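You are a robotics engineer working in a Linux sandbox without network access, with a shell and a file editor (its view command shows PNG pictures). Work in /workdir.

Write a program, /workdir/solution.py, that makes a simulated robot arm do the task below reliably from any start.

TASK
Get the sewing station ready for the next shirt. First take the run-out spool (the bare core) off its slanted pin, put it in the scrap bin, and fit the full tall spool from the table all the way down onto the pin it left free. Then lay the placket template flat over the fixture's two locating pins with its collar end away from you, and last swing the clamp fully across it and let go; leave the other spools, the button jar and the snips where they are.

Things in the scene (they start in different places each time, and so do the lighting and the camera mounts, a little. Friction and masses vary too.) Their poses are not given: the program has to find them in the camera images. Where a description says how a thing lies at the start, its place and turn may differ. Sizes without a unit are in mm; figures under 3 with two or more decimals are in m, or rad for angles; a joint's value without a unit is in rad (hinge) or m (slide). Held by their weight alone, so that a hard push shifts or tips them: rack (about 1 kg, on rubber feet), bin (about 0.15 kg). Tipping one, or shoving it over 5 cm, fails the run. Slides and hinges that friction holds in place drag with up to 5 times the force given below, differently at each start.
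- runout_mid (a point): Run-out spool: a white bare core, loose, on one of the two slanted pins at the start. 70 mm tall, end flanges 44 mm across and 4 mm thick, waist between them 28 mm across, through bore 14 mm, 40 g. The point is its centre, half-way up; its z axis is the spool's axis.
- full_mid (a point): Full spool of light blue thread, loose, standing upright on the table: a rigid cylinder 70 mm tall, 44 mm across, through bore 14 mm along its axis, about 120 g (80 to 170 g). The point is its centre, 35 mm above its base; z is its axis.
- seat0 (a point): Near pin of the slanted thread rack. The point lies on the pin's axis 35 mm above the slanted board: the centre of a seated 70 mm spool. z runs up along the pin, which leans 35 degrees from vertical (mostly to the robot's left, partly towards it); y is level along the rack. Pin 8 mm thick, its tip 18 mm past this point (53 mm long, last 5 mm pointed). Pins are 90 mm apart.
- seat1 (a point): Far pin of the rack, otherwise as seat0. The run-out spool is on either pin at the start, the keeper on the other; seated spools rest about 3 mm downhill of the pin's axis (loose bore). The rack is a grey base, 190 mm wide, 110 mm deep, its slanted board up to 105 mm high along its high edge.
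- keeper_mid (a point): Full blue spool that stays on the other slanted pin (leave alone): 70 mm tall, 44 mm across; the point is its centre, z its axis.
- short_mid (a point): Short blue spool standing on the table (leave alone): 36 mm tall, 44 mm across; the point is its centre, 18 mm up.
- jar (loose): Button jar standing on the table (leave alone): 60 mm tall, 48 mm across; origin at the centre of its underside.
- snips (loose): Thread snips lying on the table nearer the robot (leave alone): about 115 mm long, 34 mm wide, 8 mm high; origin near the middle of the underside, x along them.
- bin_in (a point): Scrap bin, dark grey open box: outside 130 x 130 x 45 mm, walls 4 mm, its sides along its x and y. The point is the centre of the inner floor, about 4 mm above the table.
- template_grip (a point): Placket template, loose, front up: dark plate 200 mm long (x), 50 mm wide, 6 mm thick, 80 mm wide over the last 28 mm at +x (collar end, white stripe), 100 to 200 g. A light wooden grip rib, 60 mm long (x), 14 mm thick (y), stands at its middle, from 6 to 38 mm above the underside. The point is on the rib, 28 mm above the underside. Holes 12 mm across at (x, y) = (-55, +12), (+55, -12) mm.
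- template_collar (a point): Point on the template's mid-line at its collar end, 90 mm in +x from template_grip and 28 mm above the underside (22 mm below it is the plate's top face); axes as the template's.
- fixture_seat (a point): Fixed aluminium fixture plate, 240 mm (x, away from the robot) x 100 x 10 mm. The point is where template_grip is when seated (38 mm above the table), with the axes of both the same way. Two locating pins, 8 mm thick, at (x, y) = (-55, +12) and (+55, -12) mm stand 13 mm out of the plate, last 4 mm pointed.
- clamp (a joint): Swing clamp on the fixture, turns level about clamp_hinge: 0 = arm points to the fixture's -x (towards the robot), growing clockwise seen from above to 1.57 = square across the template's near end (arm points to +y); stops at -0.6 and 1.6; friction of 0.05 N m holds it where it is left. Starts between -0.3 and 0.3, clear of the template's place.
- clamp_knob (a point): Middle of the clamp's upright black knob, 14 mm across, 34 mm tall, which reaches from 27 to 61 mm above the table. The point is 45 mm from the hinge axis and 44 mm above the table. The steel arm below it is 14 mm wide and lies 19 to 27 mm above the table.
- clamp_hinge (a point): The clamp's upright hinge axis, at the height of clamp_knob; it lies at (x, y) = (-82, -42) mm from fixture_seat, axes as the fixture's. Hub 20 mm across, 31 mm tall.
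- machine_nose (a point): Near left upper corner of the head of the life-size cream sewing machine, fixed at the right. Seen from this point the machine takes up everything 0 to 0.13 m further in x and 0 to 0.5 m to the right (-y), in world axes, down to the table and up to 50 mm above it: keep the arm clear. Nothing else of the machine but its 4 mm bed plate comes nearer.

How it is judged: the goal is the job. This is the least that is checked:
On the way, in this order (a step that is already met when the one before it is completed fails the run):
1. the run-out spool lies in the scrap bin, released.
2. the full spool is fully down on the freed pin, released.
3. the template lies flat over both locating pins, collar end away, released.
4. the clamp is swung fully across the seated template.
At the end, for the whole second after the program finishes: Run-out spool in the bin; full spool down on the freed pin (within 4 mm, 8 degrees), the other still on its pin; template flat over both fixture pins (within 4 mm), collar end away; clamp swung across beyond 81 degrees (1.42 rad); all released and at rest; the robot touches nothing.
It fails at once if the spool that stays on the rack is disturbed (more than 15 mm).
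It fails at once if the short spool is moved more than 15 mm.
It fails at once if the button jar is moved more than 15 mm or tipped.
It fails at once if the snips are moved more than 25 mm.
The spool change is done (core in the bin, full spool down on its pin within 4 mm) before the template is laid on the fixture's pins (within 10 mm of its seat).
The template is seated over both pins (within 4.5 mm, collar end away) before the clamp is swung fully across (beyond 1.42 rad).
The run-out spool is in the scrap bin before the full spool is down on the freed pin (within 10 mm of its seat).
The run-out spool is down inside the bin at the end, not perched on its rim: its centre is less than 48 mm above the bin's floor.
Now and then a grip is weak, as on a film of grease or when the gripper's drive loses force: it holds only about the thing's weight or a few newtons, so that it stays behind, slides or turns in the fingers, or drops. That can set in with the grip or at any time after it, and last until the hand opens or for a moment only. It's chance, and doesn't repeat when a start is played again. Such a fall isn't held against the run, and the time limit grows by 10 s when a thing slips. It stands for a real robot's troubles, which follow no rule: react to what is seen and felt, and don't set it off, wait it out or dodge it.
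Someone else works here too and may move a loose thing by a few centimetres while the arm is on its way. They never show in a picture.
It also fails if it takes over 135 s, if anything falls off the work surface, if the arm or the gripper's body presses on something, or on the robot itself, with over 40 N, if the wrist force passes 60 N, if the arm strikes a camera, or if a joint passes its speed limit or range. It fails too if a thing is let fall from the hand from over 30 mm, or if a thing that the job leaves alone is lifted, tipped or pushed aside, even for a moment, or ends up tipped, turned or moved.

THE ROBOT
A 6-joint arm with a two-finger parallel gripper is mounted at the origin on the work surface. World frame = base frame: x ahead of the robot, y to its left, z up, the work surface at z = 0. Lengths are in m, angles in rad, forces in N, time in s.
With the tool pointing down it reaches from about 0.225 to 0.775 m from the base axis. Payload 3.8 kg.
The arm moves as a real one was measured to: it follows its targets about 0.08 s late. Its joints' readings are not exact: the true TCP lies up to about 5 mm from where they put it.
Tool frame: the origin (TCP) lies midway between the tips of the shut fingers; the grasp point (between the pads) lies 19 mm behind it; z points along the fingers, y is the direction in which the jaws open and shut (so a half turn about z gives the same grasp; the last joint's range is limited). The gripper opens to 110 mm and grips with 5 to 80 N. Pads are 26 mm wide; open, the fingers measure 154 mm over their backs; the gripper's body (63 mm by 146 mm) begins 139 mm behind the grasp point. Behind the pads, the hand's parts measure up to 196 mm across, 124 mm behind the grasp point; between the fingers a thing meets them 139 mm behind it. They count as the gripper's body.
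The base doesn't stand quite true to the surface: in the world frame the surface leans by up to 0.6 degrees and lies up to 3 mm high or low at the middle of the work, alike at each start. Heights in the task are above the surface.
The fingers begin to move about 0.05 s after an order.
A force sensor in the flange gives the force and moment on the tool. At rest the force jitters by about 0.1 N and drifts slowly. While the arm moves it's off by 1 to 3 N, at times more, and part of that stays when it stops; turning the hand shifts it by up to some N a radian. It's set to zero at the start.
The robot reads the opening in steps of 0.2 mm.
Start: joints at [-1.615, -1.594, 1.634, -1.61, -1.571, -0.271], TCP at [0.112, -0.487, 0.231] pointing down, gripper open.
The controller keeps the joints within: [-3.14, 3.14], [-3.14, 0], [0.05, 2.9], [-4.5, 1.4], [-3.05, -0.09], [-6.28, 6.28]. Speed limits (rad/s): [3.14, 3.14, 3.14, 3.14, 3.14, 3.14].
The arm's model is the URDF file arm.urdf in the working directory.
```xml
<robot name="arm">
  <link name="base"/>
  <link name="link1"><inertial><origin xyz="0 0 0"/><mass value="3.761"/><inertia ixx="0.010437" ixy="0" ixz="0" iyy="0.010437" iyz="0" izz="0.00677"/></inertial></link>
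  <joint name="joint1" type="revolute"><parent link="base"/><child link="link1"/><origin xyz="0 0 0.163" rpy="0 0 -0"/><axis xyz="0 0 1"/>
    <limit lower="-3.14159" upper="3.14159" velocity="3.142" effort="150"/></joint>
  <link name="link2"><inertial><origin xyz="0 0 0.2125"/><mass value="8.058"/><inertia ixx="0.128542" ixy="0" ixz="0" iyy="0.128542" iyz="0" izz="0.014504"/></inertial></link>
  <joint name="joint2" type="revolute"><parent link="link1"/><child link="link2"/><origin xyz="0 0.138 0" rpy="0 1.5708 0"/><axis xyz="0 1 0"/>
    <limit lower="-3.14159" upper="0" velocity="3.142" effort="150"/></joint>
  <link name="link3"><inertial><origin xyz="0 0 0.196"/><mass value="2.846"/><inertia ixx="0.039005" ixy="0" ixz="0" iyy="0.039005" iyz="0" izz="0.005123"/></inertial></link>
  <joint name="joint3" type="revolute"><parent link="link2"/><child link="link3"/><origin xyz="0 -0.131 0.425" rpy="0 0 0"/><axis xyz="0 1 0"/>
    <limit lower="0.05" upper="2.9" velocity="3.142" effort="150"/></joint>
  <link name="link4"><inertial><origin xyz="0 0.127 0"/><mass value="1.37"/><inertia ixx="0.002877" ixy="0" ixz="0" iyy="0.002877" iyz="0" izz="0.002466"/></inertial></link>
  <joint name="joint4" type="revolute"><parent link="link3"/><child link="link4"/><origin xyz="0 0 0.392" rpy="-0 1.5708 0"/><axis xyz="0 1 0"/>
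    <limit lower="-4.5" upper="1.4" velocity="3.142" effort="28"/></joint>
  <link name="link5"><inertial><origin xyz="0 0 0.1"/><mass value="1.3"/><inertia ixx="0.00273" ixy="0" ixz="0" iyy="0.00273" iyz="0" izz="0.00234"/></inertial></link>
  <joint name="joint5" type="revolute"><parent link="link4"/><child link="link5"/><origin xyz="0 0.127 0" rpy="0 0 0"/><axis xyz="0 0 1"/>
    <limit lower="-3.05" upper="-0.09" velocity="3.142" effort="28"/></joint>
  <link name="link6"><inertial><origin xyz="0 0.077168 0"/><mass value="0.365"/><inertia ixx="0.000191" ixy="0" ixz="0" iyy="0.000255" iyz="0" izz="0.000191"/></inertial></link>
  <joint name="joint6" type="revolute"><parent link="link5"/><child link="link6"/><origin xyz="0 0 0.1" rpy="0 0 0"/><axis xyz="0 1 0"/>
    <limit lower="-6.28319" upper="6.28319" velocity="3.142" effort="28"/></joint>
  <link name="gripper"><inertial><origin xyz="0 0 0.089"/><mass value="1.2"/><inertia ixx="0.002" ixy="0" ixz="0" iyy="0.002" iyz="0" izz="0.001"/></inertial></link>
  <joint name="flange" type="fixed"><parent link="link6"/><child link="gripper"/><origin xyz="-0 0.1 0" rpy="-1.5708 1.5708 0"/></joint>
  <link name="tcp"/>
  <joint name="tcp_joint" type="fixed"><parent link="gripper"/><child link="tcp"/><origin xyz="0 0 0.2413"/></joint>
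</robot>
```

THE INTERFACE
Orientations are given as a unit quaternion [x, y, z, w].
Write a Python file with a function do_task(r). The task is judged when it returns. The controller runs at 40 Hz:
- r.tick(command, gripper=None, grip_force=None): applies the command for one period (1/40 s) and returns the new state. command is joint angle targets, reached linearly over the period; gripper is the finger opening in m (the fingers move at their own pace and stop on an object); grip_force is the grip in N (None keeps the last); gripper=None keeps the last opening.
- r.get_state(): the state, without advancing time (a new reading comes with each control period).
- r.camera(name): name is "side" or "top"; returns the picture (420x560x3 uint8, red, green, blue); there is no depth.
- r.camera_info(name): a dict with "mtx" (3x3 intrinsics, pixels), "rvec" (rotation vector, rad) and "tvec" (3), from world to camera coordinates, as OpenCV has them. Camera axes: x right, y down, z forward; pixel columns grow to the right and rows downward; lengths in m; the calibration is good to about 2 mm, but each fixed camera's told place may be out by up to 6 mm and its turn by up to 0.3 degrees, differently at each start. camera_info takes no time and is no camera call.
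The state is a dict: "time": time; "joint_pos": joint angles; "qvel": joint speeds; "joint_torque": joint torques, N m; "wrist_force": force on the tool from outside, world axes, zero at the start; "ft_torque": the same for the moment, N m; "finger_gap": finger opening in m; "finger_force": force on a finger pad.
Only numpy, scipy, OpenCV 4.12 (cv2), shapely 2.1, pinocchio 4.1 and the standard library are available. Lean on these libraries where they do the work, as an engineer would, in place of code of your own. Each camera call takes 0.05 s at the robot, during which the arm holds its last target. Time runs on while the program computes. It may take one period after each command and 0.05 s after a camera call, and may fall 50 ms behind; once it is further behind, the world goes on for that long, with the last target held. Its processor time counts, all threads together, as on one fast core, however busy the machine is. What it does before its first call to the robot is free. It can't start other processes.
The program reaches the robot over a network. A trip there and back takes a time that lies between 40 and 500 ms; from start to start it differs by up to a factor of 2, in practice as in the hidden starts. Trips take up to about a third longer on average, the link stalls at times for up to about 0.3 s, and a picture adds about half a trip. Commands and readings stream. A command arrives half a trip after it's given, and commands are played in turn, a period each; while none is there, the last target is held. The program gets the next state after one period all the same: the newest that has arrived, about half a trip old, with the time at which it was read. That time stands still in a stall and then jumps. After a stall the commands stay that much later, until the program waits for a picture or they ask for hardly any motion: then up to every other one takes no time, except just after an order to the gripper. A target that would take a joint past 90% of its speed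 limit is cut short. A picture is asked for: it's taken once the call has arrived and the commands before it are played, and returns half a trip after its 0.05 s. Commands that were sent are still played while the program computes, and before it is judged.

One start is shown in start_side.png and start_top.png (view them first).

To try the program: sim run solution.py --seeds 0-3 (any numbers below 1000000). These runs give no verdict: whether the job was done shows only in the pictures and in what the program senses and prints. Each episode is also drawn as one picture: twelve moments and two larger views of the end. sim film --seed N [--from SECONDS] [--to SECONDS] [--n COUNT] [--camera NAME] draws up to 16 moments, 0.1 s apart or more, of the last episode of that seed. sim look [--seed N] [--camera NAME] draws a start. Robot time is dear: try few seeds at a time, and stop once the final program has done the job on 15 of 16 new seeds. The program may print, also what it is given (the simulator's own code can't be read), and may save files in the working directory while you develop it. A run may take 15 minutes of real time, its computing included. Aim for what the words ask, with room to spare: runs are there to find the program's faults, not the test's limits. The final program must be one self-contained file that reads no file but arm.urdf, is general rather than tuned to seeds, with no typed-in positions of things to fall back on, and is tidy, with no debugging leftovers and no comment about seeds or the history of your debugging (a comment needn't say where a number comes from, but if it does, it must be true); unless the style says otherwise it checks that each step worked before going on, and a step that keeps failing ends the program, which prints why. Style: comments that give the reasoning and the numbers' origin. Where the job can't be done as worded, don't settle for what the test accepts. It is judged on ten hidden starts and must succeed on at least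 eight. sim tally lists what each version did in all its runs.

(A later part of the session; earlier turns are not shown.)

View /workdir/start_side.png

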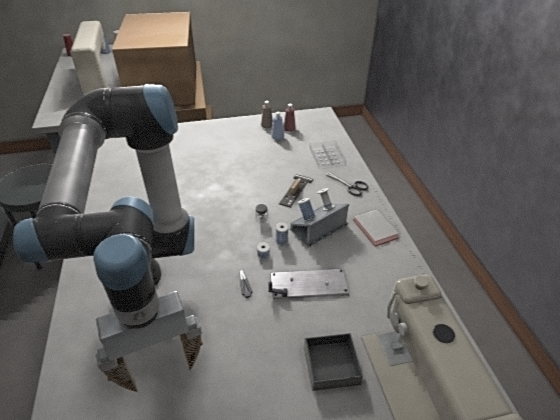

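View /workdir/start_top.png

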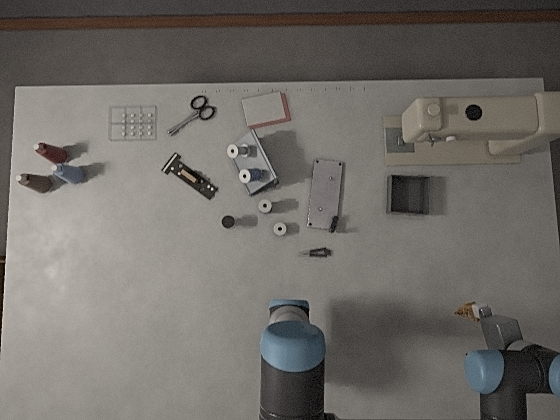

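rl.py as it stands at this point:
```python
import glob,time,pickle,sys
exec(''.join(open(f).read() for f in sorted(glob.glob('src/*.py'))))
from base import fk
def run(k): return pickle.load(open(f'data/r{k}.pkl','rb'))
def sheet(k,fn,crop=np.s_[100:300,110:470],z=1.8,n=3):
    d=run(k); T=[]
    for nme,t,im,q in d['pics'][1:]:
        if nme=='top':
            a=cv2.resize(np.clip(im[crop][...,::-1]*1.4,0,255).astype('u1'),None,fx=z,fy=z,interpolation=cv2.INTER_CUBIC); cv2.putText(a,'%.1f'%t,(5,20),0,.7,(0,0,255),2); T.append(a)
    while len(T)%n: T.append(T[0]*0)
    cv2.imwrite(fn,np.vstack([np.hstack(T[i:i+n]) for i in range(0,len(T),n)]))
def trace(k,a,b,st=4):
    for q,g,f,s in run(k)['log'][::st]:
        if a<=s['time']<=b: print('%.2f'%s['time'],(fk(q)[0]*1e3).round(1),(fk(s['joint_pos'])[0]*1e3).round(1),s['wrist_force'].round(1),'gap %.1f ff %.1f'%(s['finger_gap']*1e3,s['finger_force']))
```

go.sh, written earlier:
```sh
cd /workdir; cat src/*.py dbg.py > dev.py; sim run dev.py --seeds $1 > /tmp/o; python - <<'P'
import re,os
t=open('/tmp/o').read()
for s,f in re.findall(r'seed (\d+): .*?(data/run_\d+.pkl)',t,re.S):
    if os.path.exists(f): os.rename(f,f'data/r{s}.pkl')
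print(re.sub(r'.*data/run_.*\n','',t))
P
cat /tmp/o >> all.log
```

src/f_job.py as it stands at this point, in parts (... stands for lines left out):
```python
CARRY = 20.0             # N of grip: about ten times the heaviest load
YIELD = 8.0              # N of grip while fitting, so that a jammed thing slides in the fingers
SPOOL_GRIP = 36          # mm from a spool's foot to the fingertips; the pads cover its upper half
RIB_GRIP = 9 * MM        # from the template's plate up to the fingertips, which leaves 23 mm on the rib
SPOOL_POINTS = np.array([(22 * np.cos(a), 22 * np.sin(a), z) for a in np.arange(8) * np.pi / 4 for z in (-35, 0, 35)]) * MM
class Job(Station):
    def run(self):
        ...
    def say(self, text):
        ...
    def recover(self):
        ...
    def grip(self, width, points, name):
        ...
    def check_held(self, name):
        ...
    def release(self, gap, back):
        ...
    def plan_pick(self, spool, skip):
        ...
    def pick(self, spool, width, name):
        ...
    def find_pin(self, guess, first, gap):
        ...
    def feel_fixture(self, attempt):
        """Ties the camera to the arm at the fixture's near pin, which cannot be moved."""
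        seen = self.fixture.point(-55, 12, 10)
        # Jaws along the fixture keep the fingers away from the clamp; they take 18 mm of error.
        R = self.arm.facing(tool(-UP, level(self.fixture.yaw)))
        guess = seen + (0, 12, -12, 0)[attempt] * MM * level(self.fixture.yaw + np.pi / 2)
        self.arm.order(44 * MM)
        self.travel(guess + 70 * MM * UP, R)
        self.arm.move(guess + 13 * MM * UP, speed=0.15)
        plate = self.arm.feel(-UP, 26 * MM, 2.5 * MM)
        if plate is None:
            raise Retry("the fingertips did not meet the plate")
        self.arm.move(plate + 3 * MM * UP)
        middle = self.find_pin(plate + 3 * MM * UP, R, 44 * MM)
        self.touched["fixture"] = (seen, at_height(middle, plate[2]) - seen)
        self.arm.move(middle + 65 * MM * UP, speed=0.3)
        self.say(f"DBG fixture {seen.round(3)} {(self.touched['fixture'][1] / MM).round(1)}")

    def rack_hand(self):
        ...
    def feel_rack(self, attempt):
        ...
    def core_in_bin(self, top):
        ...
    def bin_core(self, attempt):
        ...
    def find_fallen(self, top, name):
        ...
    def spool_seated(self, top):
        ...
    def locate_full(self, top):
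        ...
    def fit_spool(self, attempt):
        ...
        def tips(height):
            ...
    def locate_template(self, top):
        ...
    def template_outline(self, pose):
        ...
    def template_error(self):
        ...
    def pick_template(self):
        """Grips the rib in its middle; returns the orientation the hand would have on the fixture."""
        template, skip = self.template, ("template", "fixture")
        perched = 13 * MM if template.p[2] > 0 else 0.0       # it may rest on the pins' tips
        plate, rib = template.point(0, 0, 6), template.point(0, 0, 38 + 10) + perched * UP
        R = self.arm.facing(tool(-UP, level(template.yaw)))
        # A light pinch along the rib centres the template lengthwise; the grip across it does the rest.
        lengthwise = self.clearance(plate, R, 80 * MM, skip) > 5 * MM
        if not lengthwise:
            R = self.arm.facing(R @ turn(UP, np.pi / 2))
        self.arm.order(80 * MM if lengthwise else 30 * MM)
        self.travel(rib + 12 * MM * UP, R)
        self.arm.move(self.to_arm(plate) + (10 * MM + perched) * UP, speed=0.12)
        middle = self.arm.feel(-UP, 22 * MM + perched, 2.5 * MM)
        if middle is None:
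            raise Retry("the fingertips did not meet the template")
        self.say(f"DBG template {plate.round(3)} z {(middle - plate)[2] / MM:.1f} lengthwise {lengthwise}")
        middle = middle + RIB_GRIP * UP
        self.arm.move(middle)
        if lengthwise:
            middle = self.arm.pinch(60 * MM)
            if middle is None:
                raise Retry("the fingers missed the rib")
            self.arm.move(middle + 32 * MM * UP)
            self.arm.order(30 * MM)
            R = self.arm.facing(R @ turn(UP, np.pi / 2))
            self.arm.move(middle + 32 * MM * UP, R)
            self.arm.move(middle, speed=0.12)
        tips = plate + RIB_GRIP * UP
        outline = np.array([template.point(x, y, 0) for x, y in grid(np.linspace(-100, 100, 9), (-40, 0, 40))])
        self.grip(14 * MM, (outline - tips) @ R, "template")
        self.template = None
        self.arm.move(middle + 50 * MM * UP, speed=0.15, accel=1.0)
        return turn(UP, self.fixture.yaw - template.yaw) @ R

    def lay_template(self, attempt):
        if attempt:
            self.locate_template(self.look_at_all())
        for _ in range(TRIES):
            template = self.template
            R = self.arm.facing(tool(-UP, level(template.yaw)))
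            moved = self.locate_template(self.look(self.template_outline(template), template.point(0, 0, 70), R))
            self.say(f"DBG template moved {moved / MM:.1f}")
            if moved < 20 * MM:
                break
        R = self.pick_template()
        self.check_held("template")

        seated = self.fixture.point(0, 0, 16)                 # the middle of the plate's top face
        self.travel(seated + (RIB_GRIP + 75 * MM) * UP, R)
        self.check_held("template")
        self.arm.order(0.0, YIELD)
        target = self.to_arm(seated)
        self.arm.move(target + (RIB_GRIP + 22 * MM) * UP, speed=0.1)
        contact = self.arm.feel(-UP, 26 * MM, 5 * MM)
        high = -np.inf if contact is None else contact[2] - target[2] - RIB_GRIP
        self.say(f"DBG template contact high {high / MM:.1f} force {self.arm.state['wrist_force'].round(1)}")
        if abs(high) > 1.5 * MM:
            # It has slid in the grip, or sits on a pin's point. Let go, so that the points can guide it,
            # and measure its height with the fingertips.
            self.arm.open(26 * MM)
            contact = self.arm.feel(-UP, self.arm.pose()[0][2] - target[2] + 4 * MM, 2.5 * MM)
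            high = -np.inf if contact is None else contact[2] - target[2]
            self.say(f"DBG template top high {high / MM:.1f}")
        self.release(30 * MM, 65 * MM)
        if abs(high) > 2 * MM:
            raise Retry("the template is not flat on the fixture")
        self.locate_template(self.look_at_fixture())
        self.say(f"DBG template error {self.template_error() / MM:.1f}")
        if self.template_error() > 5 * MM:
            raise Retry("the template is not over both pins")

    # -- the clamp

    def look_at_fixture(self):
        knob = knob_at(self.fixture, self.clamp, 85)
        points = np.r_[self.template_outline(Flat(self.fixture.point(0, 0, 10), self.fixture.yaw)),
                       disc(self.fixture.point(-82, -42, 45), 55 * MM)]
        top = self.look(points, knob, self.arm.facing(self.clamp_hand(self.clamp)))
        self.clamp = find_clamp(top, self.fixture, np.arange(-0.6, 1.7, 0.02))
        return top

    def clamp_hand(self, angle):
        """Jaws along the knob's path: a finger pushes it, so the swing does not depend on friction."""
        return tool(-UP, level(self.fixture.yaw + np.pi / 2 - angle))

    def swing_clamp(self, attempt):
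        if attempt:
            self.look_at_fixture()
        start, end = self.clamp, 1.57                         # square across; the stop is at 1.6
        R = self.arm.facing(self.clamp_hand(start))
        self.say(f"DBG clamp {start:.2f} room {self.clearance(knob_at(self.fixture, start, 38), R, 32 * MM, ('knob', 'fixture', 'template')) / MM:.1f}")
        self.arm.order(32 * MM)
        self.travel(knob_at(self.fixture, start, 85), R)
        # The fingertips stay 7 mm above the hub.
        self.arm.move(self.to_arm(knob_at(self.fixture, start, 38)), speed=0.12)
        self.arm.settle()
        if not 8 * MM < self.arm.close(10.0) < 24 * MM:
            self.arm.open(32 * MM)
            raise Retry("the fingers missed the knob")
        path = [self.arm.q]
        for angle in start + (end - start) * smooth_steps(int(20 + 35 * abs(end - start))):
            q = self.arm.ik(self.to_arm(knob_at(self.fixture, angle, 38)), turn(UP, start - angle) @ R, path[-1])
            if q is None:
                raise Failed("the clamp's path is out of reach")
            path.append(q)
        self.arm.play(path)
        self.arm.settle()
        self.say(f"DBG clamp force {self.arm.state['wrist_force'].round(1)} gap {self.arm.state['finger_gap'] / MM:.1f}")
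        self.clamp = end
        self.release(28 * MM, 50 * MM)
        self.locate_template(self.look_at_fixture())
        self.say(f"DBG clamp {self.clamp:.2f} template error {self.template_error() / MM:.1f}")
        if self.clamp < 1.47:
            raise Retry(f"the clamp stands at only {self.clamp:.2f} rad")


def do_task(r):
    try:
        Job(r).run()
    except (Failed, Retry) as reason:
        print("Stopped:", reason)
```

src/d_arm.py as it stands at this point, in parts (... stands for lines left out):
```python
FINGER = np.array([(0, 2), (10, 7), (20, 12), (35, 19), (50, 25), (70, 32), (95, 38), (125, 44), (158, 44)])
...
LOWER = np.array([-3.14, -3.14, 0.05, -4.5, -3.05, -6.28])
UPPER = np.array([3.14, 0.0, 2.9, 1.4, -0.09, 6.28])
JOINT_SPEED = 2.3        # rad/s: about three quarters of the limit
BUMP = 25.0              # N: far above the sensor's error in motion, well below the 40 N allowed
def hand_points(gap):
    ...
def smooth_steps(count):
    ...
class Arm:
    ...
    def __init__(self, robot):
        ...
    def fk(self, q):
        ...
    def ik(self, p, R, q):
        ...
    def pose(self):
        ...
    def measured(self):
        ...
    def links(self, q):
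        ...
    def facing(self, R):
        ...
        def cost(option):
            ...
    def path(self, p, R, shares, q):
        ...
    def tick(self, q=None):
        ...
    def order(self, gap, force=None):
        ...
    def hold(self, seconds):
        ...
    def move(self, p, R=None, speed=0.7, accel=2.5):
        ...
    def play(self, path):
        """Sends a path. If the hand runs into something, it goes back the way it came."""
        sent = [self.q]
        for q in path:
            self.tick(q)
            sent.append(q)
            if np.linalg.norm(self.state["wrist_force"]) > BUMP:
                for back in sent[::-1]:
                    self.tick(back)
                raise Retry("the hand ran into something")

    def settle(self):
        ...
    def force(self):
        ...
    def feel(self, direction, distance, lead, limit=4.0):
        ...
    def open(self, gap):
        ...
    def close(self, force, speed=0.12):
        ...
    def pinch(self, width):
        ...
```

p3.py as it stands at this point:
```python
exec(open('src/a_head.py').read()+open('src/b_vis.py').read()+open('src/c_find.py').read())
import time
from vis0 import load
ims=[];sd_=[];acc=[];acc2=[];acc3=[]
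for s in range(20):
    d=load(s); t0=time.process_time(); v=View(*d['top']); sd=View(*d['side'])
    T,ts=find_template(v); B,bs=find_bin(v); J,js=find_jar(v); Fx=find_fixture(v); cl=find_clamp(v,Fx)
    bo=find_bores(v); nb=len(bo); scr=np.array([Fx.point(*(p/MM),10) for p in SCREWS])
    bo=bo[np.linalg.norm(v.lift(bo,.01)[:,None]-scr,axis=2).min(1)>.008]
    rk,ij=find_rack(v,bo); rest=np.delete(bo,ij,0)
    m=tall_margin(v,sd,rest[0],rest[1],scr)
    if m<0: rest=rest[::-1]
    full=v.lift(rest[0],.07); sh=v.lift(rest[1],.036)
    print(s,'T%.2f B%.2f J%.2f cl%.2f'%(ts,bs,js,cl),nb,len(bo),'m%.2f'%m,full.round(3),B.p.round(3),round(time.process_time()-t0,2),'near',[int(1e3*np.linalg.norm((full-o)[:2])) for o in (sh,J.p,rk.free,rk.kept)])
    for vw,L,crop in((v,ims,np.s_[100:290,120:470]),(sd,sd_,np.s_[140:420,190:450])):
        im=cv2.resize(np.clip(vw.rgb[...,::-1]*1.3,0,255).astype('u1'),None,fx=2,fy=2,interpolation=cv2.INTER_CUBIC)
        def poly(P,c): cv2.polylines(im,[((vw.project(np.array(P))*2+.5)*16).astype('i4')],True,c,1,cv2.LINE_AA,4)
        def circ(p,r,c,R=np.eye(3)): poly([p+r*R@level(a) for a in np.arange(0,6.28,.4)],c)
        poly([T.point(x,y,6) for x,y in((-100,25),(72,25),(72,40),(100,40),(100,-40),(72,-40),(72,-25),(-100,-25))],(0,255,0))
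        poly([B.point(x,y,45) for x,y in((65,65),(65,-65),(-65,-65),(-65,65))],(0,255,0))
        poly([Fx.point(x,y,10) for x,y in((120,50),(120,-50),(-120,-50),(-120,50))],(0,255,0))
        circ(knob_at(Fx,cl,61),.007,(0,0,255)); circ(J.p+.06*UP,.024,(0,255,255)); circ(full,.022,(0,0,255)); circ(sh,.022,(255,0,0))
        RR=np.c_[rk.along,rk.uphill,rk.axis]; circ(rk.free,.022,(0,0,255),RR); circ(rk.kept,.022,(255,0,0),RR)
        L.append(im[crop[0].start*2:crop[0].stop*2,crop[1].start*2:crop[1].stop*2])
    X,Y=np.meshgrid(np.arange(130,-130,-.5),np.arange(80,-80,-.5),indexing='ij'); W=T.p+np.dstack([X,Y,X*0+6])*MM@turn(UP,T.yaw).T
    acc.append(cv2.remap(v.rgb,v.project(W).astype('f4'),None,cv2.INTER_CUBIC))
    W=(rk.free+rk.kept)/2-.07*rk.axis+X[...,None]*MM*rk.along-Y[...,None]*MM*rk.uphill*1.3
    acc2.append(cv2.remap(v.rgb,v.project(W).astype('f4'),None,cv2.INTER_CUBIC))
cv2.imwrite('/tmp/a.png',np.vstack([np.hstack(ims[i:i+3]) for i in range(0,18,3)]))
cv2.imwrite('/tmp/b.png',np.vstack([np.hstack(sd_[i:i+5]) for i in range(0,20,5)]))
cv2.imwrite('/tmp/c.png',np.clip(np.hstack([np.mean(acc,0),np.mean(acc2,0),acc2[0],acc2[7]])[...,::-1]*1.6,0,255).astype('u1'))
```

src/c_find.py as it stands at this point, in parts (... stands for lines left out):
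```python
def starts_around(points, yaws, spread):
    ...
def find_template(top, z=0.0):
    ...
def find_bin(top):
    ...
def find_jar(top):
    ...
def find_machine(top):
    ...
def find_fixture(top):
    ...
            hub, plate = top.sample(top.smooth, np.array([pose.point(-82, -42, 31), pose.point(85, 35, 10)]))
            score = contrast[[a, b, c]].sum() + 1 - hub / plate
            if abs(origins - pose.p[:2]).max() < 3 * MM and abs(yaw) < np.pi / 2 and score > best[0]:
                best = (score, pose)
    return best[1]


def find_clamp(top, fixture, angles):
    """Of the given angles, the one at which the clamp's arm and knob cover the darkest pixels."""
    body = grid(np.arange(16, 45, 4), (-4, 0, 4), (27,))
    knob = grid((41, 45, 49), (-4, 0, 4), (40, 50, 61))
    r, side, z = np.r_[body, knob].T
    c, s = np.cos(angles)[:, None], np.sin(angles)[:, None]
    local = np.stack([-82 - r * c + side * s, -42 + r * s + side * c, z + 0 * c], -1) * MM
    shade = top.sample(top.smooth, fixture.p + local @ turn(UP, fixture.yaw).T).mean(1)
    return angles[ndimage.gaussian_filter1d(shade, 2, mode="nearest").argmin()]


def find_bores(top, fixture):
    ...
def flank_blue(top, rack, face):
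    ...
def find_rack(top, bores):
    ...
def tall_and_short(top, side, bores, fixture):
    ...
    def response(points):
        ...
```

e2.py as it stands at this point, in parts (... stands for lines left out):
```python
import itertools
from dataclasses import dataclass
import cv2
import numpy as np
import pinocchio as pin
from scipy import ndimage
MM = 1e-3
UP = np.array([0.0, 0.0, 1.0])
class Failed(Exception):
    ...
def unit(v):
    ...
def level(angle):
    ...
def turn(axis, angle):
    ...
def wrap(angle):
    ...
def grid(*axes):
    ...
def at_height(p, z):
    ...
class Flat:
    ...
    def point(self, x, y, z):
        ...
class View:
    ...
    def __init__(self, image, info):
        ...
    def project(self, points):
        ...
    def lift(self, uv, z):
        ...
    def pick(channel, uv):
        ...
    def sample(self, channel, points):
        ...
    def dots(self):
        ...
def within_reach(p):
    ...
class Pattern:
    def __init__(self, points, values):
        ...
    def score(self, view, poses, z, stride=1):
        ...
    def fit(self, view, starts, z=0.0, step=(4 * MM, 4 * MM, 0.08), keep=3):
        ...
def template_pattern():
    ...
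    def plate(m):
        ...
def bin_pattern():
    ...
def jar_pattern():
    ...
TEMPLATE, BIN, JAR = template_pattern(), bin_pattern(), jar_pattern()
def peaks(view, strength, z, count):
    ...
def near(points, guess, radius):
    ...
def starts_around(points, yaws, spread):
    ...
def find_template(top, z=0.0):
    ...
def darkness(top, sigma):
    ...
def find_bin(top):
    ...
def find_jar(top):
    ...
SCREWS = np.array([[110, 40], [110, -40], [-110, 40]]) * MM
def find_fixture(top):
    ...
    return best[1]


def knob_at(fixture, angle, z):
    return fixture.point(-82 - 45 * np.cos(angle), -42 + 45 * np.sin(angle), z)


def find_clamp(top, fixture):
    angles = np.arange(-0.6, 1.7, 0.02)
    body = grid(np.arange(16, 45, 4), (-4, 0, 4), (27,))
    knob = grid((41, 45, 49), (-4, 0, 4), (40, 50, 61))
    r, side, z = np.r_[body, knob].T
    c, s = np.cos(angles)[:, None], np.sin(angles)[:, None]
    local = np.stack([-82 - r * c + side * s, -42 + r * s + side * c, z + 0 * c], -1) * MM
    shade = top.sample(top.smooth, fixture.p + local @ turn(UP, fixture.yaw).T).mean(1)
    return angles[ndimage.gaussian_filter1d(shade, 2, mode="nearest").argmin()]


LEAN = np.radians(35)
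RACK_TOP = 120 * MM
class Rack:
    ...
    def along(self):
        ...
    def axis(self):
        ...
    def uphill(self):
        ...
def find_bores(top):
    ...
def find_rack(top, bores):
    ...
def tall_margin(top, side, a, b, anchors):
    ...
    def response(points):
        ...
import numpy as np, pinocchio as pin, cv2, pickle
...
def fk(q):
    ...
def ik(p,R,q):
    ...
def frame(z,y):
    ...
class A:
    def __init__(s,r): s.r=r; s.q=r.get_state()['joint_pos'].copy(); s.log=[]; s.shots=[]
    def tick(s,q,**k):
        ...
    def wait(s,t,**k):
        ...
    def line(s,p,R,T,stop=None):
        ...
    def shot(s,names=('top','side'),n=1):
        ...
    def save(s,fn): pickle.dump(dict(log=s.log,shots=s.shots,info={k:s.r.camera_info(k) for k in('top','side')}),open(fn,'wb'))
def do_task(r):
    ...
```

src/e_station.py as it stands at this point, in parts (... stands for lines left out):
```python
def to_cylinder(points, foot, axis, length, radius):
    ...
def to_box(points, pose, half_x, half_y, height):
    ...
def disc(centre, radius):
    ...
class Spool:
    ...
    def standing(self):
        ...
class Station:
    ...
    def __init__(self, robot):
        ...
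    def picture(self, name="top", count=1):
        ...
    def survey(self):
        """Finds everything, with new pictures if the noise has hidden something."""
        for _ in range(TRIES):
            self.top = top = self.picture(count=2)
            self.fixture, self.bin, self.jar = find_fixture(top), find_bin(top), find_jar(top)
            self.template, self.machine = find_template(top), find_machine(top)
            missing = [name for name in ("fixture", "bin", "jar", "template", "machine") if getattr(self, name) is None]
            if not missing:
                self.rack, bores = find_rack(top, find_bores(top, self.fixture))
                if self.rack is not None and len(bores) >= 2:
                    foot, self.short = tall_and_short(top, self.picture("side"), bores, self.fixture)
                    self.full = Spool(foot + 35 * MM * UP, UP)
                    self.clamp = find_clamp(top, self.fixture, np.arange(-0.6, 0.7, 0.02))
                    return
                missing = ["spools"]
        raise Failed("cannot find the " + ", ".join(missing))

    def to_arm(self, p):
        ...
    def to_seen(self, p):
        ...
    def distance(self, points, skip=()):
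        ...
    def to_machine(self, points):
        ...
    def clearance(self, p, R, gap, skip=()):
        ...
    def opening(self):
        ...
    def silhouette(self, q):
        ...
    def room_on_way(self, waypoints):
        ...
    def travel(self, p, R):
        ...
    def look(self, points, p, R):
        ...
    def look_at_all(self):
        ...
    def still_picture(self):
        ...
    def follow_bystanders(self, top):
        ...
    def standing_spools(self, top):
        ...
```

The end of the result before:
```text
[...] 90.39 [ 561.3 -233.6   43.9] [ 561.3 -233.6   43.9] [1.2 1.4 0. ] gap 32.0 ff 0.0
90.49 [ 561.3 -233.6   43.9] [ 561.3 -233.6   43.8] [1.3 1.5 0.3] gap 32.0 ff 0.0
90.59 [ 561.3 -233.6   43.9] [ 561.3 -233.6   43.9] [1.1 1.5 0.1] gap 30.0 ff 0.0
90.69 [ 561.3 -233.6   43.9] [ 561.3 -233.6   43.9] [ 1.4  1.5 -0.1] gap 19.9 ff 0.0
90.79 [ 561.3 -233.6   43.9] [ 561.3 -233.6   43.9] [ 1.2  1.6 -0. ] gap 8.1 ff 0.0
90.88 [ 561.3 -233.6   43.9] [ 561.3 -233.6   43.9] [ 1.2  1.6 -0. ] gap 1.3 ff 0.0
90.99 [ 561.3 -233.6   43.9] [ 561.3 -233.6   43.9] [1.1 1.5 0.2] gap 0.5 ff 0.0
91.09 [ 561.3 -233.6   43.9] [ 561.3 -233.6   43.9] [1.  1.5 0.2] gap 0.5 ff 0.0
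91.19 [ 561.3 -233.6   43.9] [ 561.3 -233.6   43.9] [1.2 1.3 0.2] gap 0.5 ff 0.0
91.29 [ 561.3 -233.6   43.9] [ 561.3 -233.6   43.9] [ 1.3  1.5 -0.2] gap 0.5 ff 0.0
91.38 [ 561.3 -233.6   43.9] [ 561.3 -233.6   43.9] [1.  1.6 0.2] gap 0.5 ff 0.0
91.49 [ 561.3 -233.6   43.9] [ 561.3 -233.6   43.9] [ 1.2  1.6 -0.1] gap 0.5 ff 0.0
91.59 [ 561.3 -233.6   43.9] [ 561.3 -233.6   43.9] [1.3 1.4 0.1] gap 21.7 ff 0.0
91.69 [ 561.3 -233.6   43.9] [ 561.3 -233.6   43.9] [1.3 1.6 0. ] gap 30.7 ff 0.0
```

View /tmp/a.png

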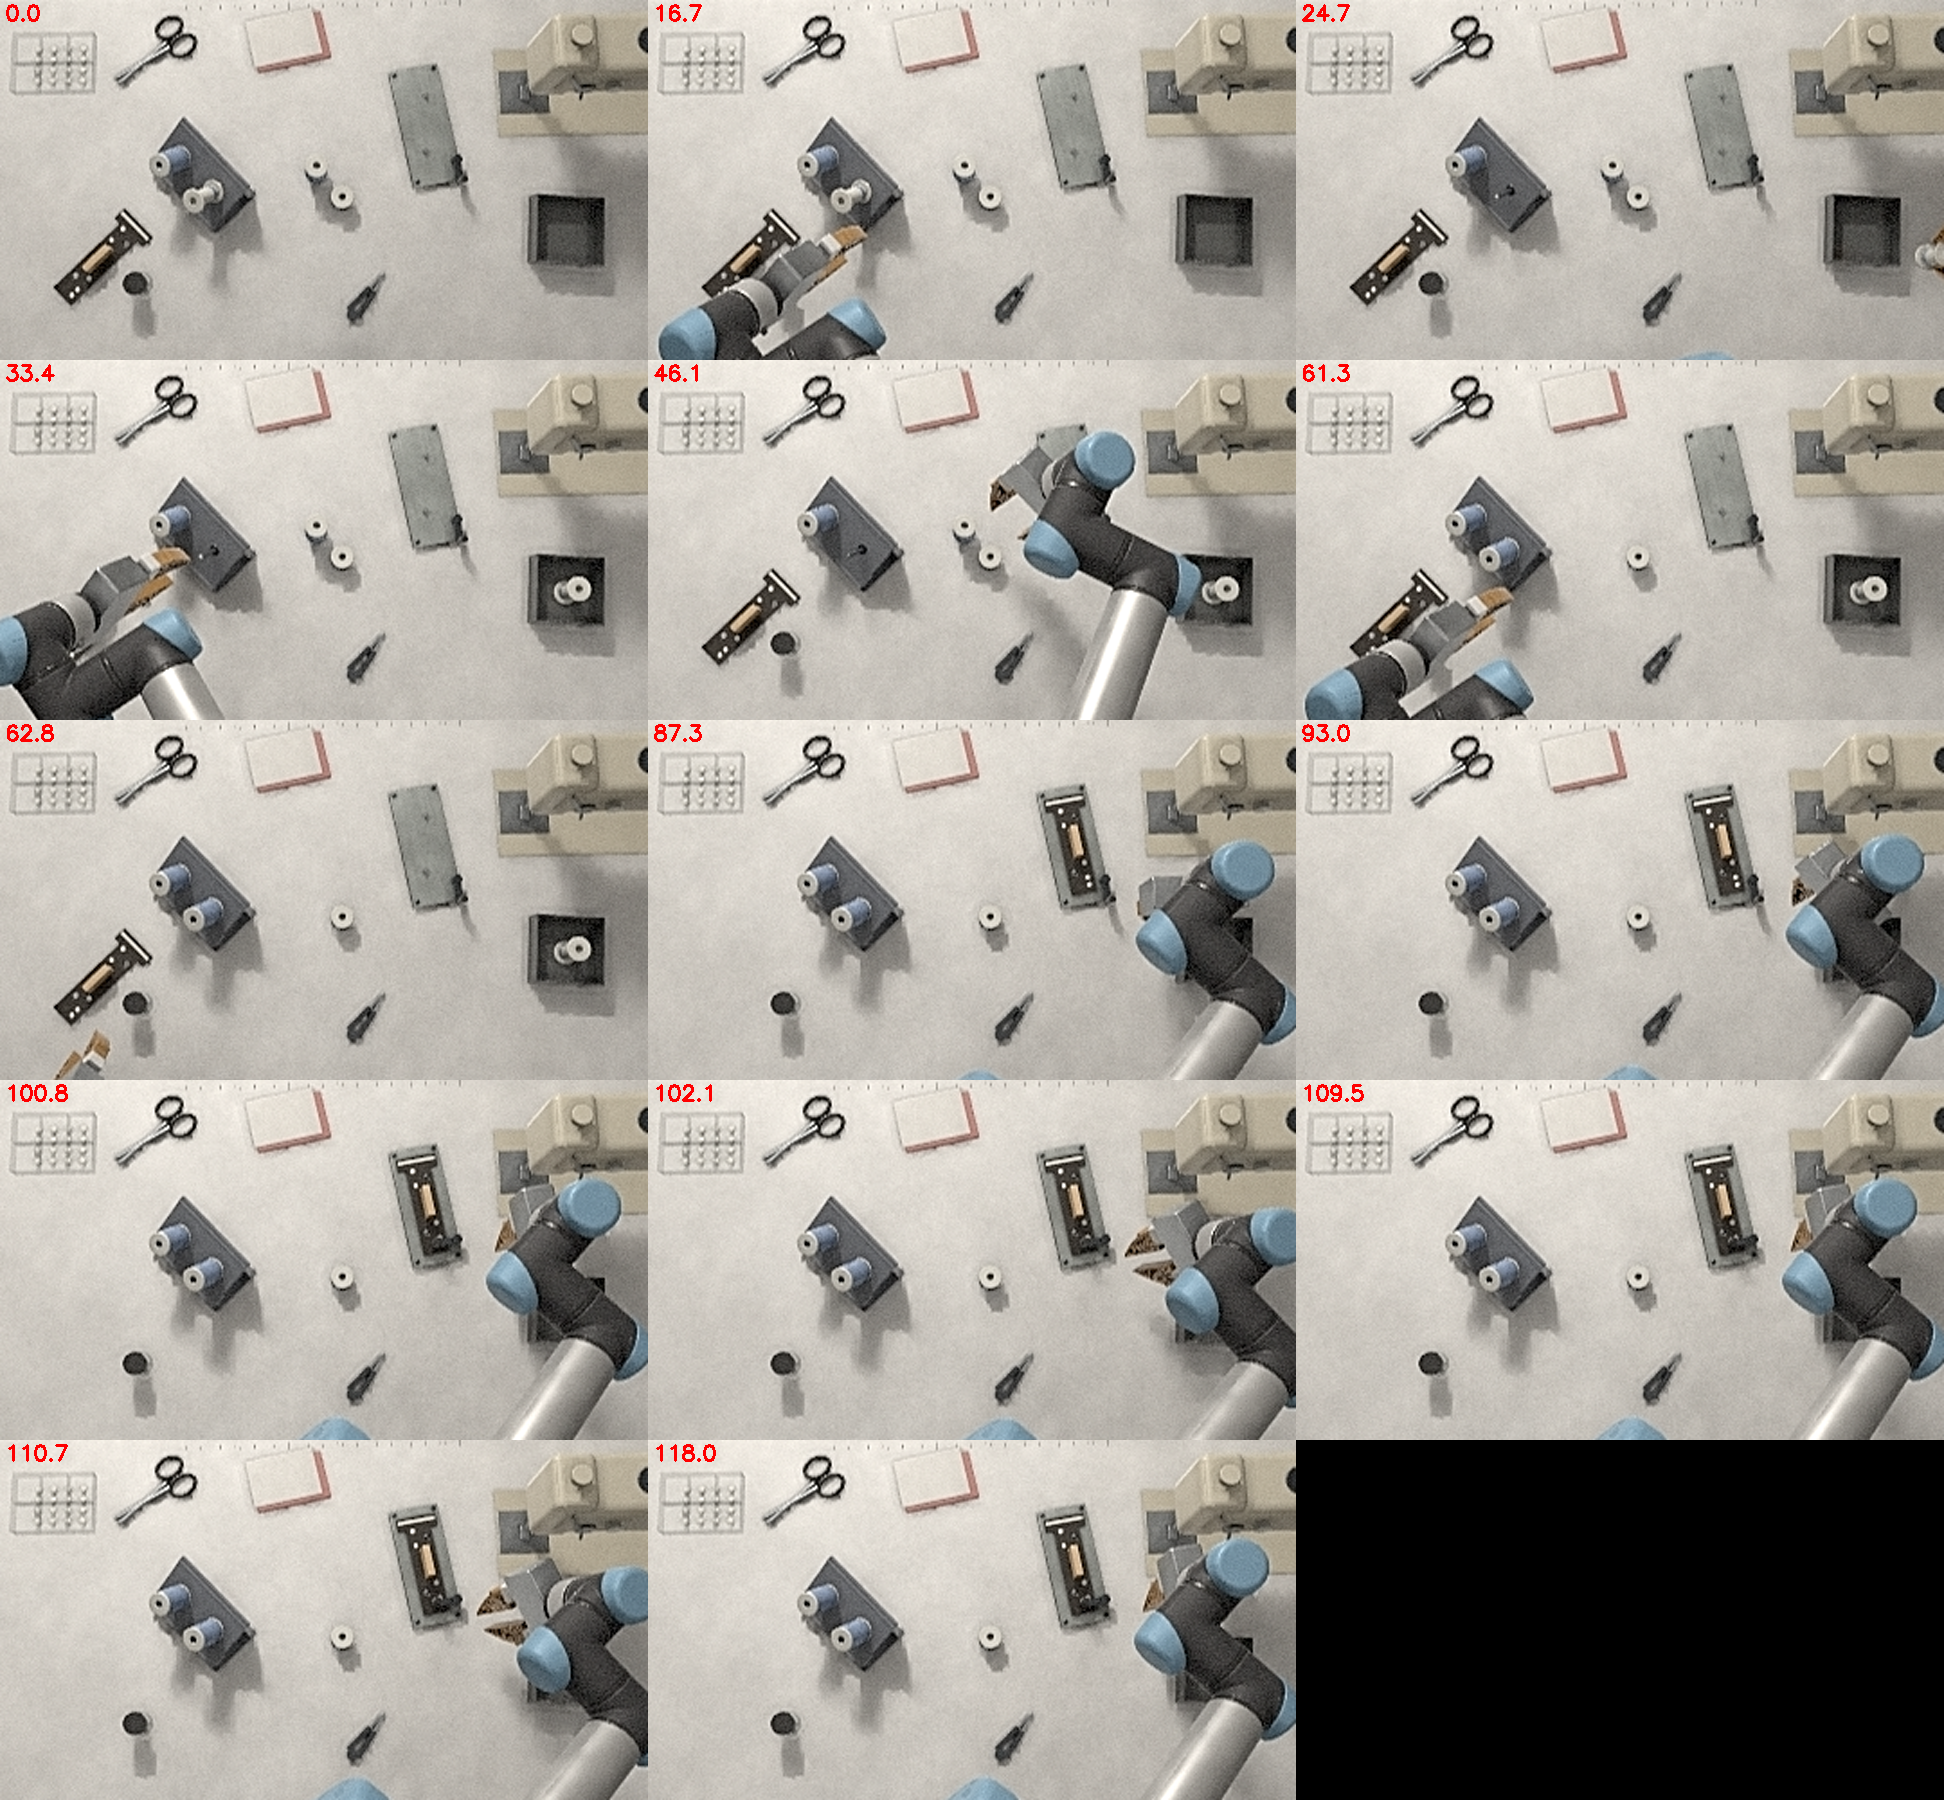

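```bash
cd /workdir; python - <<'E'
s=open('src/f_job.py').read()
a=s.index("    def look_at_fixture"); b=s.index("def do_task")
s=s[:a]+'''    def look_at_fixture(self):
        points = np.r_[self.template_outline(Flat(self.fixture.point(0, 0, 10), self.fixture.yaw)),
                       disc(self.fixture.point(-82, -42, 45), 50 * MM)]
        return self.look(points, knob_at(self.fixture, self.clamp, 85), self.arm.facing(self.clamp_hand(self.clamp)))

    def clamp_hand(self, angle):
        """Jaws along the knob's path: a finger pushes it, so the swing does not depend on friction."""
        return tool(-UP, level(self.fixture.yaw + np.pi / 2 - angle))

    def swing_clamp(self, attempt):
        """From above the black knob is lost against the dark template, so the fingers tell how far it got."""
        start, end = self.clamp, 1.57                         # square across; the stop is at 1.6
        R = self.arm.facing(self.clamp_hand(start))
        opening = (36 + 8 * attempt) * MM
        self.arm.order(opening)
        self.travel(knob_at(self.fixture, start, 85), R)
        # The fingertips stay 7 mm above the hub.
        self.arm.move(self.to_arm(knob_at(self.fixture, start, 38)), speed=0.12)
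        self.arm.settle()
        if not 8 * MM < self.arm.close(12.0) < 26 * MM:
            self.release(opening, 50 * MM)
            raise Retry("the fingers missed the knob")
        path = [self.arm.q]
        for angle in start + (end - start) * smooth_steps(int(20 + 35 * abs(end - start))):
            q = self.arm.ik(self.to_arm(knob_at(self.fixture, angle, 38)), turn(UP, start - angle) @ R, path[-1])
            if q is None:
                raise Failed("the clamp's path is out of reach")
            path.append(q)
        self.arm.play(path)
        self.arm.settle()
        # Shut on the knob the fingers read 11.5 mm. If they were forced apart, it trails by half the excess.
        gap = self.arm.state["finger_gap"]
        trail = max(0.0, gap - 11.5 * MM) / 2 + np.linalg.norm(self.arm.measured() - self.arm.pose()[0])
        self.say(f"DBG clamp {start:.2f} force {self.arm.state['wrist_force'].round(1)} gap {gap / MM:.1f} trail {trail / MM:.1f}")
        self.release(28 * MM, 50 * MM)
        if gap < 8 * MM:
            raise Failed("the knob left the fingers during the swing")
        self.clamp = end - trail / (45 * MM)
        if self.clamp < 1.5:
            raise Retry(f"the clamp got only to {self.clamp:.2f} rad")

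    def check_all(self):
        """A last look at the whole job, from the start pose."""
        top = self.look_at_all()
        self.locate_template(top)
        self.bin = find_bin(top) or self.bin
        for good, fault in ((self.core_in_bin(top), "the core is not in the bin"),
                            (self.spool_seated(top), "the spool is not down on its pin"),
                            (self.template_error() < 5 * MM, "the template is off its pins")):
            if not good:
                raise Failed(fault + " at the end")
        self.say("the station is ready")


'''+s[b:]
s=s.replace('''tries")

    def say''','''tries")
        self.check_all()

    def say''').replace("26 * MM, 2.5 * MM","26 * MM, 2 * MM").replace("perched, 2.5 * MM","perched, 2 * MM").replace("4 * MM, 2.5 * MM","4 * MM, 2 * MM")
open('src/f_job.py','w').write(s)
s=open('src/d_arm.py').read()
s=s.replace('''        sent = [self.q]
''','''        sent, rest = [self.q], self.state["wrist_force"]
''').replace('''norm(self.state["wrist_force"]) > BUMP''','''norm(self.state["wrist_force"] - rest) > BUMP''')
open('src/d_arm.py','w').write(s)
s=open('src/c_find.py').read()
s=s.replace("def find_clamp(top, fixture, angles):","def find_clamp(top, fixture):").replace('''Of the given angles, the one at which the clamp's arm and knob cover the darkest pixels."""
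''','''The angle at which the open clamp's arm and knob cover the darkest pixels."""
    angles = np.arange(-0.6, 0.7, 0.02)
''')
open('src/c_find.py','w').write(s)
s=open('src/e_station.py').read()
s=s.replace(", np.arange(-0.6, 0.7, 0.02))",")")
open('src/e_station.py','w').write(s)
E
python -c "
from rl import *
trace(1,68.5,85.5,10)"; bash go.sh 2-5
```

```text
68.65 [407.7 420.6  16.7] [408.1 420.9   9. ] [-3.2  6.6 13.3] gap 80.0 ff 6.3
68.90 [407.7 420.6  18.5] [408.3 421.1   9.1] [-2.2  7.3 10. ] gap 80.0 ff 5.0
69.15 [407.7 420.6  18.5] [407.9 420.8  18.5] [-0.7  7.9  1.1] gap 80.0 ff 0.0
69.40 [407.7 420.6  18.5] [407.7 420.6  18.5] [-1.1  7.5  0.7] gap 80.0 ff 0.0
69.65 [407.7 420.6  18.5] [407.7 420.6  18.5] [-0.9  7.7  0.9] gap 80.0 ff 0.0
69.90 [407.7 420.6  18.5] [407.7 420.6  18.5] [-1.   7.7  0.8] gap 65.1 ff 0.0
70.15 [407.7 420.6  18.5] [407.7 420.6  18.5] [-0.8  7.8  0.7] gap 59.3 ff 5.0
70.39 [407.7 420.6  18.5] [407.7 420.6  18.5] [-0.9  7.7  0.6] gap 59.3 ff 5.0
70.64 [407.7 420.6  31.8] [407.7 420.6  18.5] [-0.8  7.8  0.9] gap 59.3 ff 5.0
70.89 [407.7 420.6  50.5] [407.7 420.6  18.5] [-0.7  7.6  0.7] gap 79.8 ff 0.0
71.15 [407.7 420.6  50.5] [408.  420.8  46.4] [-0.4  6.8  2.5] gap 80.0 ff 0.0
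71.39 [407.7 420.6  50.5] [407.7 420.6  50.6] [-0.5  7.9 -0.1] gap 33.7 ff 0.0
71.65 [407.7 420.6  50.5] [407.7 420.6  50.5] [1.6 7.4 0.1] gap 30.0 ff 0.0
71.89 [407.7 420.6  50.5] [407.7 420.6  50.5] [2.3 6.2 0.9] gap 30.0 ff 0.0
72.15 [407.7 420.6  50.5] [407.7 420.6  50.5] [1.9 3.  0. ] gap 30.0 ff 0.0
72.39 [407.7 420.6  31.5] [407.7 420.6  50.5] [ 1.9  2.4 -0.1] gap 30.0 ff 0.0
72.65 [407.7 420.6  18.5] [407.9 420.7  47.6] [2.2 1.9 0.8] gap 30.0 ff 0.0
72.88 [407.7 420.6  18.5] [407.6 420.5  25.5] [ 1.4  2.3 -0.1] gap 30.0 ff 0.0
73.14 [407.7 420.6  18.5] [407.6 420.6  18.4] [1.6 1.8 0.9] gap 30.0 ff 0.0
73.38 [407.7 420.6  18.5] [407.7 420.6  18.5] [1.7 1.8 0.9] gap 30.0 ff 0.0
73.63 [407.7 420.6  18.5] [407.7 420.6  18.5] [1.6 1.8 1. ] gap 20.8 ff 0.0
73.90 [407.7 420.6  18.5] [407.7 420.6  18.5] [2.  1.7 0.9] gap 12.4 ff 20.0
74.15 [407.7 420.6  34.4] [407.7 420.6  18.5] [2. 2. 1.] gap 12.4 ff 20.0
74.40 [407.7 420.6  65.6] [407.4 420.4  19.6] [ 1.4  1.7 -2.3] gap 12.4 ff 20.0
74.65 [407.7 420.6  68.5] [407.6 420.6  46.1] [ 1.8  2.2 -2. ] gap 12.4 ff 20.0
74.89 [407.7 420.6  68.5] [407.8 420.7  68. ] [ 2.1  2.1 -0.3] gap 12.4 ff 20.0
75.14 [407.7 420.6  87.5] [407.6 420.5  68.4] [ 1.8  2.5 -1.2] gap 12.4 ff 20.0
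75.40 [407.7 420.6 163.3] [407.5 420.5  68.8] [ 1.8  2.6 -2.4] gap 12.4 ff 20.0
75.63 [407.7 420.6 188.5] [407.3 420.3 105.5] [ 2.3  2.  -3.5] gap 12.4 ff 20.0
75.90 [411.1 412.1 188.5] [408.1 420.8 180.2] [2.7 2.3 1.1] gap 12.4 ff 20.0
76.15 [427.3 371.4 188.5] [407.9 419.9 188.4] [ 1.   2.8 -1.6] gap 12.4 ff 20.0
76.39 [459.5 290.5 188.5] [414.3 403.6 188.3] [ 0.8  4.9 -1.7] gap 12.4 ff 20.0
76.65 [504.4 178.1 188.6] [436.5 348.3 188.4] [ 0.6  4.7 -1. ] gap 12.4 ff 20.0
76.90 [554.5  52.4 188.6] [473.7 255.5 188.5] [ 3.3  3.8 -1.3] gap 12.4 ff 20.0
77.15 [601.1 -64.4 188.6] [519.6 140.7 188.5] [ 3.   3.6 -0.9] gap 12.4 ff 20.0
77.40 [ 636.3 -152.6  188.6] [569.5  15.5 188.6] [ 1.   5.8 -1.7] gap 12.4 ff 20.0
77.65 [ 655.8 -201.4  188.6] [613.2 -94.5 188.5] [ 2.6  4.4 -1.2] gap 12.4 ff 20.0
77.89 [ 661.1 -214.7  188.6] [ 642.9 -169.5  188.3] [ 1.7  5.8 -0.9] gap 12.4 ff 20.0
78.14 [ 661.1 -214.9  173.1] [ 658.1 -207.7  188.2] [ 1.3  6.1 -1.8] gap 12.4 ff 20.0
78.39 [ 661.1 -214.9  112.6] [ 661.1 -214.9  188.3] [ 0.7  7.1 -1.2] gap 12.4 ff 20.0
78.65 [ 661.1 -214.9  105.9] [ 661.5 -215.   154.2] [ 2.3  5.9 -0.1] gap 12.4 ff 20.0
78.89 [ 661.1 -214.9  105.9] [ 660.5 -214.6  106.5] [ 0.8  6.4 -2.4] gap 12.4 ff 20.0
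79.15 [ 661.1 -214.9  105.9] [ 661.  -214.8  105.6] [ 1.6  6.7 -1.3] gap 12.4 ff 20.0
79.40 [ 661.1 -214.9  105.9] [ 661.  -214.8  105.7] [ 1.7  6.7 -1.4] gap 12.4 ff 20.0
79.65 [ 661.1 -214.9  105.9] [ 661.  -214.8  105.7] [ 1.7  6.7 -1.3] gap 12.4 ff 20.0
79.90 [ 661.1 -214.9  105. ] [ 661.  -214.8  105.7] [ 1.6  6.7 -1.2] gap 12.4 ff 20.0
80.15 [ 661.1 -214.9   91.3] [ 661.  -214.8  105.7] [ 1.7  6.7 -1.3] gap 13.4 ff 8.0
80.39 [ 661.1 -214.9   67.4] [ 661.1 -214.9  102.5] [ 1.6  6.1 -0.6] gap 13.4 ff 8.0
80.64 [ 661.1 -214.9   53.7] [ 661.1 -214.8   84.2] [ 0.7  6.2 -0.9] gap 13.4 ff 8.0
80.88 [ 661.1 -214.9   52.9] [ 661.  -214.8   62.5] [ 1.7  7.1 -2.1] gap 13.4 ff 8.0
81.15 [ 661.1 -214.9   52.9] [ 660.9 -214.8   52.7] [ 1.7  5.9 -1.1] gap 13.4 ff 8.0
81.40 [ 661.1 -214.9   52.9] [ 661.  -214.8   52.7] [ 1.4  6.  -0.6] gap 13.4 ff 8.0
81.65 [ 661.1 -214.9   52.9] [ 661.  -214.8   52.7] [ 1.4  5.9 -0.5] gap 13.4 ff 8.0
81.89 [ 661.1 -214.9   52.9] [ 661.  -214.8   52.7] [ 1.4  5.9 -0.7] gap 13.4 ff 8.0
82.15 [ 661.1 -214.9   52.1] [ 661.  -214.8   52.7] [ 1.5  5.8 -0.6] gap 13.4 ff 8.0
82.40 [ 661.1 -214.9   48.6] [ 661.  -214.8   52.7] [ 1.6  5.7 -0.6] gap 13.4 ff 8.0
82.63 [ 661.1 -214.9   46.3] [ 661.  -214.8   51. ] [ 0.7  6.2 -0.4] gap 13.4 ff 8.0
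82.89 [ 661.1 -214.9   42.8] [ 661.  -214.8   47.5] [ 1.2  6.8 -0.8] gap 13.4 ff 8.0
83.15 [ 661.1 -214.9   40.5] [ 661.  -214.8   45.1] [ 1.7  6.5 -0.9] gap 13.4 ff 8.0
83.40 [ 661.1 -214.9   37.3] [ 661.  -214.8   42.1] [ 1.2  6.7 -1.7] gap 13.4 ff 8.0
83.65 [ 661.1 -214.9   34.7] [ 661.  -214.8   39.4] [ 0.5  6.5 -1.1] gap 13.4 ff 8.0
83.90 [ 661.1 -214.9   31.6] [ 661.  -214.8   36.4] [ 0.9  6.4 -1.2] gap 13.4 ff 8.0
84.15 [ 661.1 -214.9   28.9] [ 661.  -214.8   33.5] [ 1.3  6.8 -1. ] gap 13.4 ff 8.0
84.40 [ 661.1 -214.9   26.9] [ 661.  -214.8   30.8] [1.1 6.6 0.4] gap 13.4 ff 8.0
84.65 [ 661.1 -214.9   30.9] [ 661.9 -215.2   29.5] [-0.9  8.5 15.6] gap 13.4 ff 8.0
84.89 [ 661.1 -214.9   30.9] [ 661.7 -215.1   29.2] [ 1.1  6.4 -1.7] gap 13.4 ff 8.0
85.14 [ 661.1 -214.9   57.4] [ 661.1 -214.9   31. ] [1.6 6.5 0.3] gap 29.5 ff 0.0
85.40 [ 661.1 -214.9   95.9] [ 661.  -214.8   31.9] [ 1.4  6.5 -1.5] gap 30.0 ff 0.0
seed 2: ran (92.96 s, 0.48 s of it while the program computed)
  peaks (forces smoothed over 0.04 s; joint_speed as a share of its limit): {'wrist_N': 22.83, 'joint_speed': 0.72}; upsets: ['bin was moved 19 mm at 3.0 s']
  printed:
      11.9 s  DBG fixture [ 0.466 -0.203  0.01 ] [-7.2  0.9  6. ]
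      11.9 s  feel for the fixture: done
      26.0 s  DBG bin floor 6.733716061144111
      30.5 s  bin the core: done
      40.8 s  DBG rack [0.63  0.013 0.064] [-7.4 -0.7  6.2] rel along/up/axis [-0.8  1.3 -0.7]
      41.3 s  feel for the free pin: done
      43.1 s  DBG full moved 0.1
      55.5 s  DBG insertion left 2.0651530533979 force [-0.5  1.7 -2.4]
      57.6 s  DBG seated off 0.3 keeper moved 1.5 blue 0.20 0.18
      57.6 s  fit the full spool: done
      59.3 s  DBG template moved 0.0
      64.7 s  DBG template [0.463 0.336 0.006] z 3.5 lengthwise True
      80.3 s  DBG template contact high -0.2 force [-5.2  1.8 16.6]
      83.2 s  DBG template error 1.1
      83.2 s  lay the template: done
      88.6 s  DBG clamp 0.22 force [-4.3  3.  -2.2] gap 11.6 trail 0.6
      89.4 s  swing the clamp: done
      91.3 s  DBG seated off 0.3 keeper moved 1.5 blue 0.19 0.19
      91.3 s  the station is ready
seed 3: ran (87.23 s, 0.42 s of it while the program computed)
  peaks (forces smoothed over 0.04 s; joint_speed as a share of its limit): {'wrist_N': 18.91, 'joint_speed': 0.71}; upsets: ['bin was moved 25 mm at 2.4 s']
  printed:
      11.3 s  DBG fixture [ 0.599 -0.072  0.01 ] [-1.6  5.4  4.8]
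      11.3 s  feel for the fixture: done
      24.5 s  DBG bin floor 6.588366572110288
      28.3 s  bin the core: done
      37.2 s  DBG rack [0.568 0.073 0.064] [-1.6  3.4  5.8] rel along/up/axis [-1.   1.9 -0.2]
      37.7 s  feel for the free pin: done
      39.3 s  DBG full moved 0.2
      52.1 s  DBG insertion left 0.6335459032170826 force [-1.8 -0.7 -2.4]
      54.0 s  DBG seated off 0.3 keeper moved 1.2 blue 0.22 0.21
      54.0 s  fit the full spool: done
      55.4 s  DBG template moved 0.0
      59.9 s  DBG template [0.472 0.39  0.006] z 3.3 lengthwise True
      74.5 s  DBG template contact high -0.2 force [-4.9 -0.9 17.5]
      77.2 s  DBG template error 1.8
      77.2 s  lay the template: done
      82.4 s  DBG clamp 0.20 force [-7.3 -1.   0.1] gap 11.6 trail 0.7
      83.2 s  swing the clamp: done
      85.6 s  DBG seated off 0.2 keeper moved 1.1 blue 0.22 0.21
      85.6 s  the station is ready
seed 4: ran (89.07 s, 0.39 s of it while the program computed)
  peaks (forces smoothed over 0.04 s; joint_speed as a share of its limit): {'wrist_N': 21.17, 'joint_speed': 0.71}
  printed:
      11.3 s  DBG fixture [ 0.529 -0.145  0.01 ] [5.8 0.9 5.4]
      11.3 s  feel for the fixture: done
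      25.5 s  DBG bin floor 6.290465802180373
      30.4 s  bin the core: done
      39.4 s  DBG rack [0.673 0.097 0.064] [4.9 2.  5.3] rel along/up/axis [-0.6 -1.2  0.7]
      39.9 s  feel for the free pin: done
      41.3 s  DBG full moved 0.3
      53.9 s  DBG insertion left 1.9527782963576665 force [ 4.7  0.7 -0.3]
      55.8 s  DBG seated off 0.2 keeper moved 2.6 blue 0.21 0.22
      55.8 s  fit the full spool: done
      57.1 s  DBG template moved 0.0
      61.8 s  DBG template [0.494 0.391 0.006] z 2.7 lengthwise True
      75.6 s  DBG template contact high -1.0 force [-1.4  6.8 15.6]
      78.5 s  DBG template error 1.4
      78.5 s  lay the template: done
      84.7 s  DBG clamp 0.08 force [ 2.3  5.4 -2. ] gap 11.0 trail 0.7
      85.5 s  swing the clamp: done
      87.5 s  DBG seated off 0.3 keeper moved 2.6 blue 0.21 0.22
      87.5 s  the station is ready
seed 5: ran (91.12 s, 0.5 s of it while the program computed)
  peaks (forces smoothed over 0.04 s; joint_speed as a share of its limit): {'wrist_N': 18.03, 'joint_speed': 0.71}
  printed:
      11.7 s  DBG fixture [ 0.607 -0.186  0.01 ] [2.2 1.  5.6]
      11.7 s  feel for the fixture: done
      27.0 s  DBG bin floor 4.952943007085292
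      31.9 s  bin the core: done
      41.1 s  DBG rack [0.502 0.225 0.064] [1.1 1.7 5.5] rel along/up/axis [-0.8 -0.9  0.4]
      41.7 s  feel for the free pin: done
      43.1 s  DBG full moved 0.3
      54.1 s  DBG insertion left 1.1692127997322406 force [-3.  -1.3 -2.1]
      56.1 s  DBG seated off 0.4 keeper moved 3.4 blue 0.24 0.22
      56.1 s  fit the full spool: done
      57.7 s  DBG template moved 0.1
      62.5 s  DBG template [0.482 0.415 0.006] z 3.3 lengthwise True
      77.9 s  DBG template contact high -0.2 force [-4.8 -1.3 16.2]
      80.9 s  DBG template error 1.1
      80.9 s  lay the template: done
      86.5 s  DBG clamp 0.18 force [-3.2  1.6 -0.2] gap 11.6 trail 0.7
      87.3 s  swing the clamp: done
      89.5 s  DBG seated off 0.5 keeper moved 3.7 blue 0.24 0.23
      89.5 s  the station is ready
seed 2 drawn, picture: /workdir/pics/film_28_2.png
seed 3 drawn, picture: /workdir/pics/film_28_3.png
seed 4 drawn, picture: /workdir/pics/film_28_4.png
seed 5 drawn, picture: /workdir/pics/film_28_5.png
4 run
```

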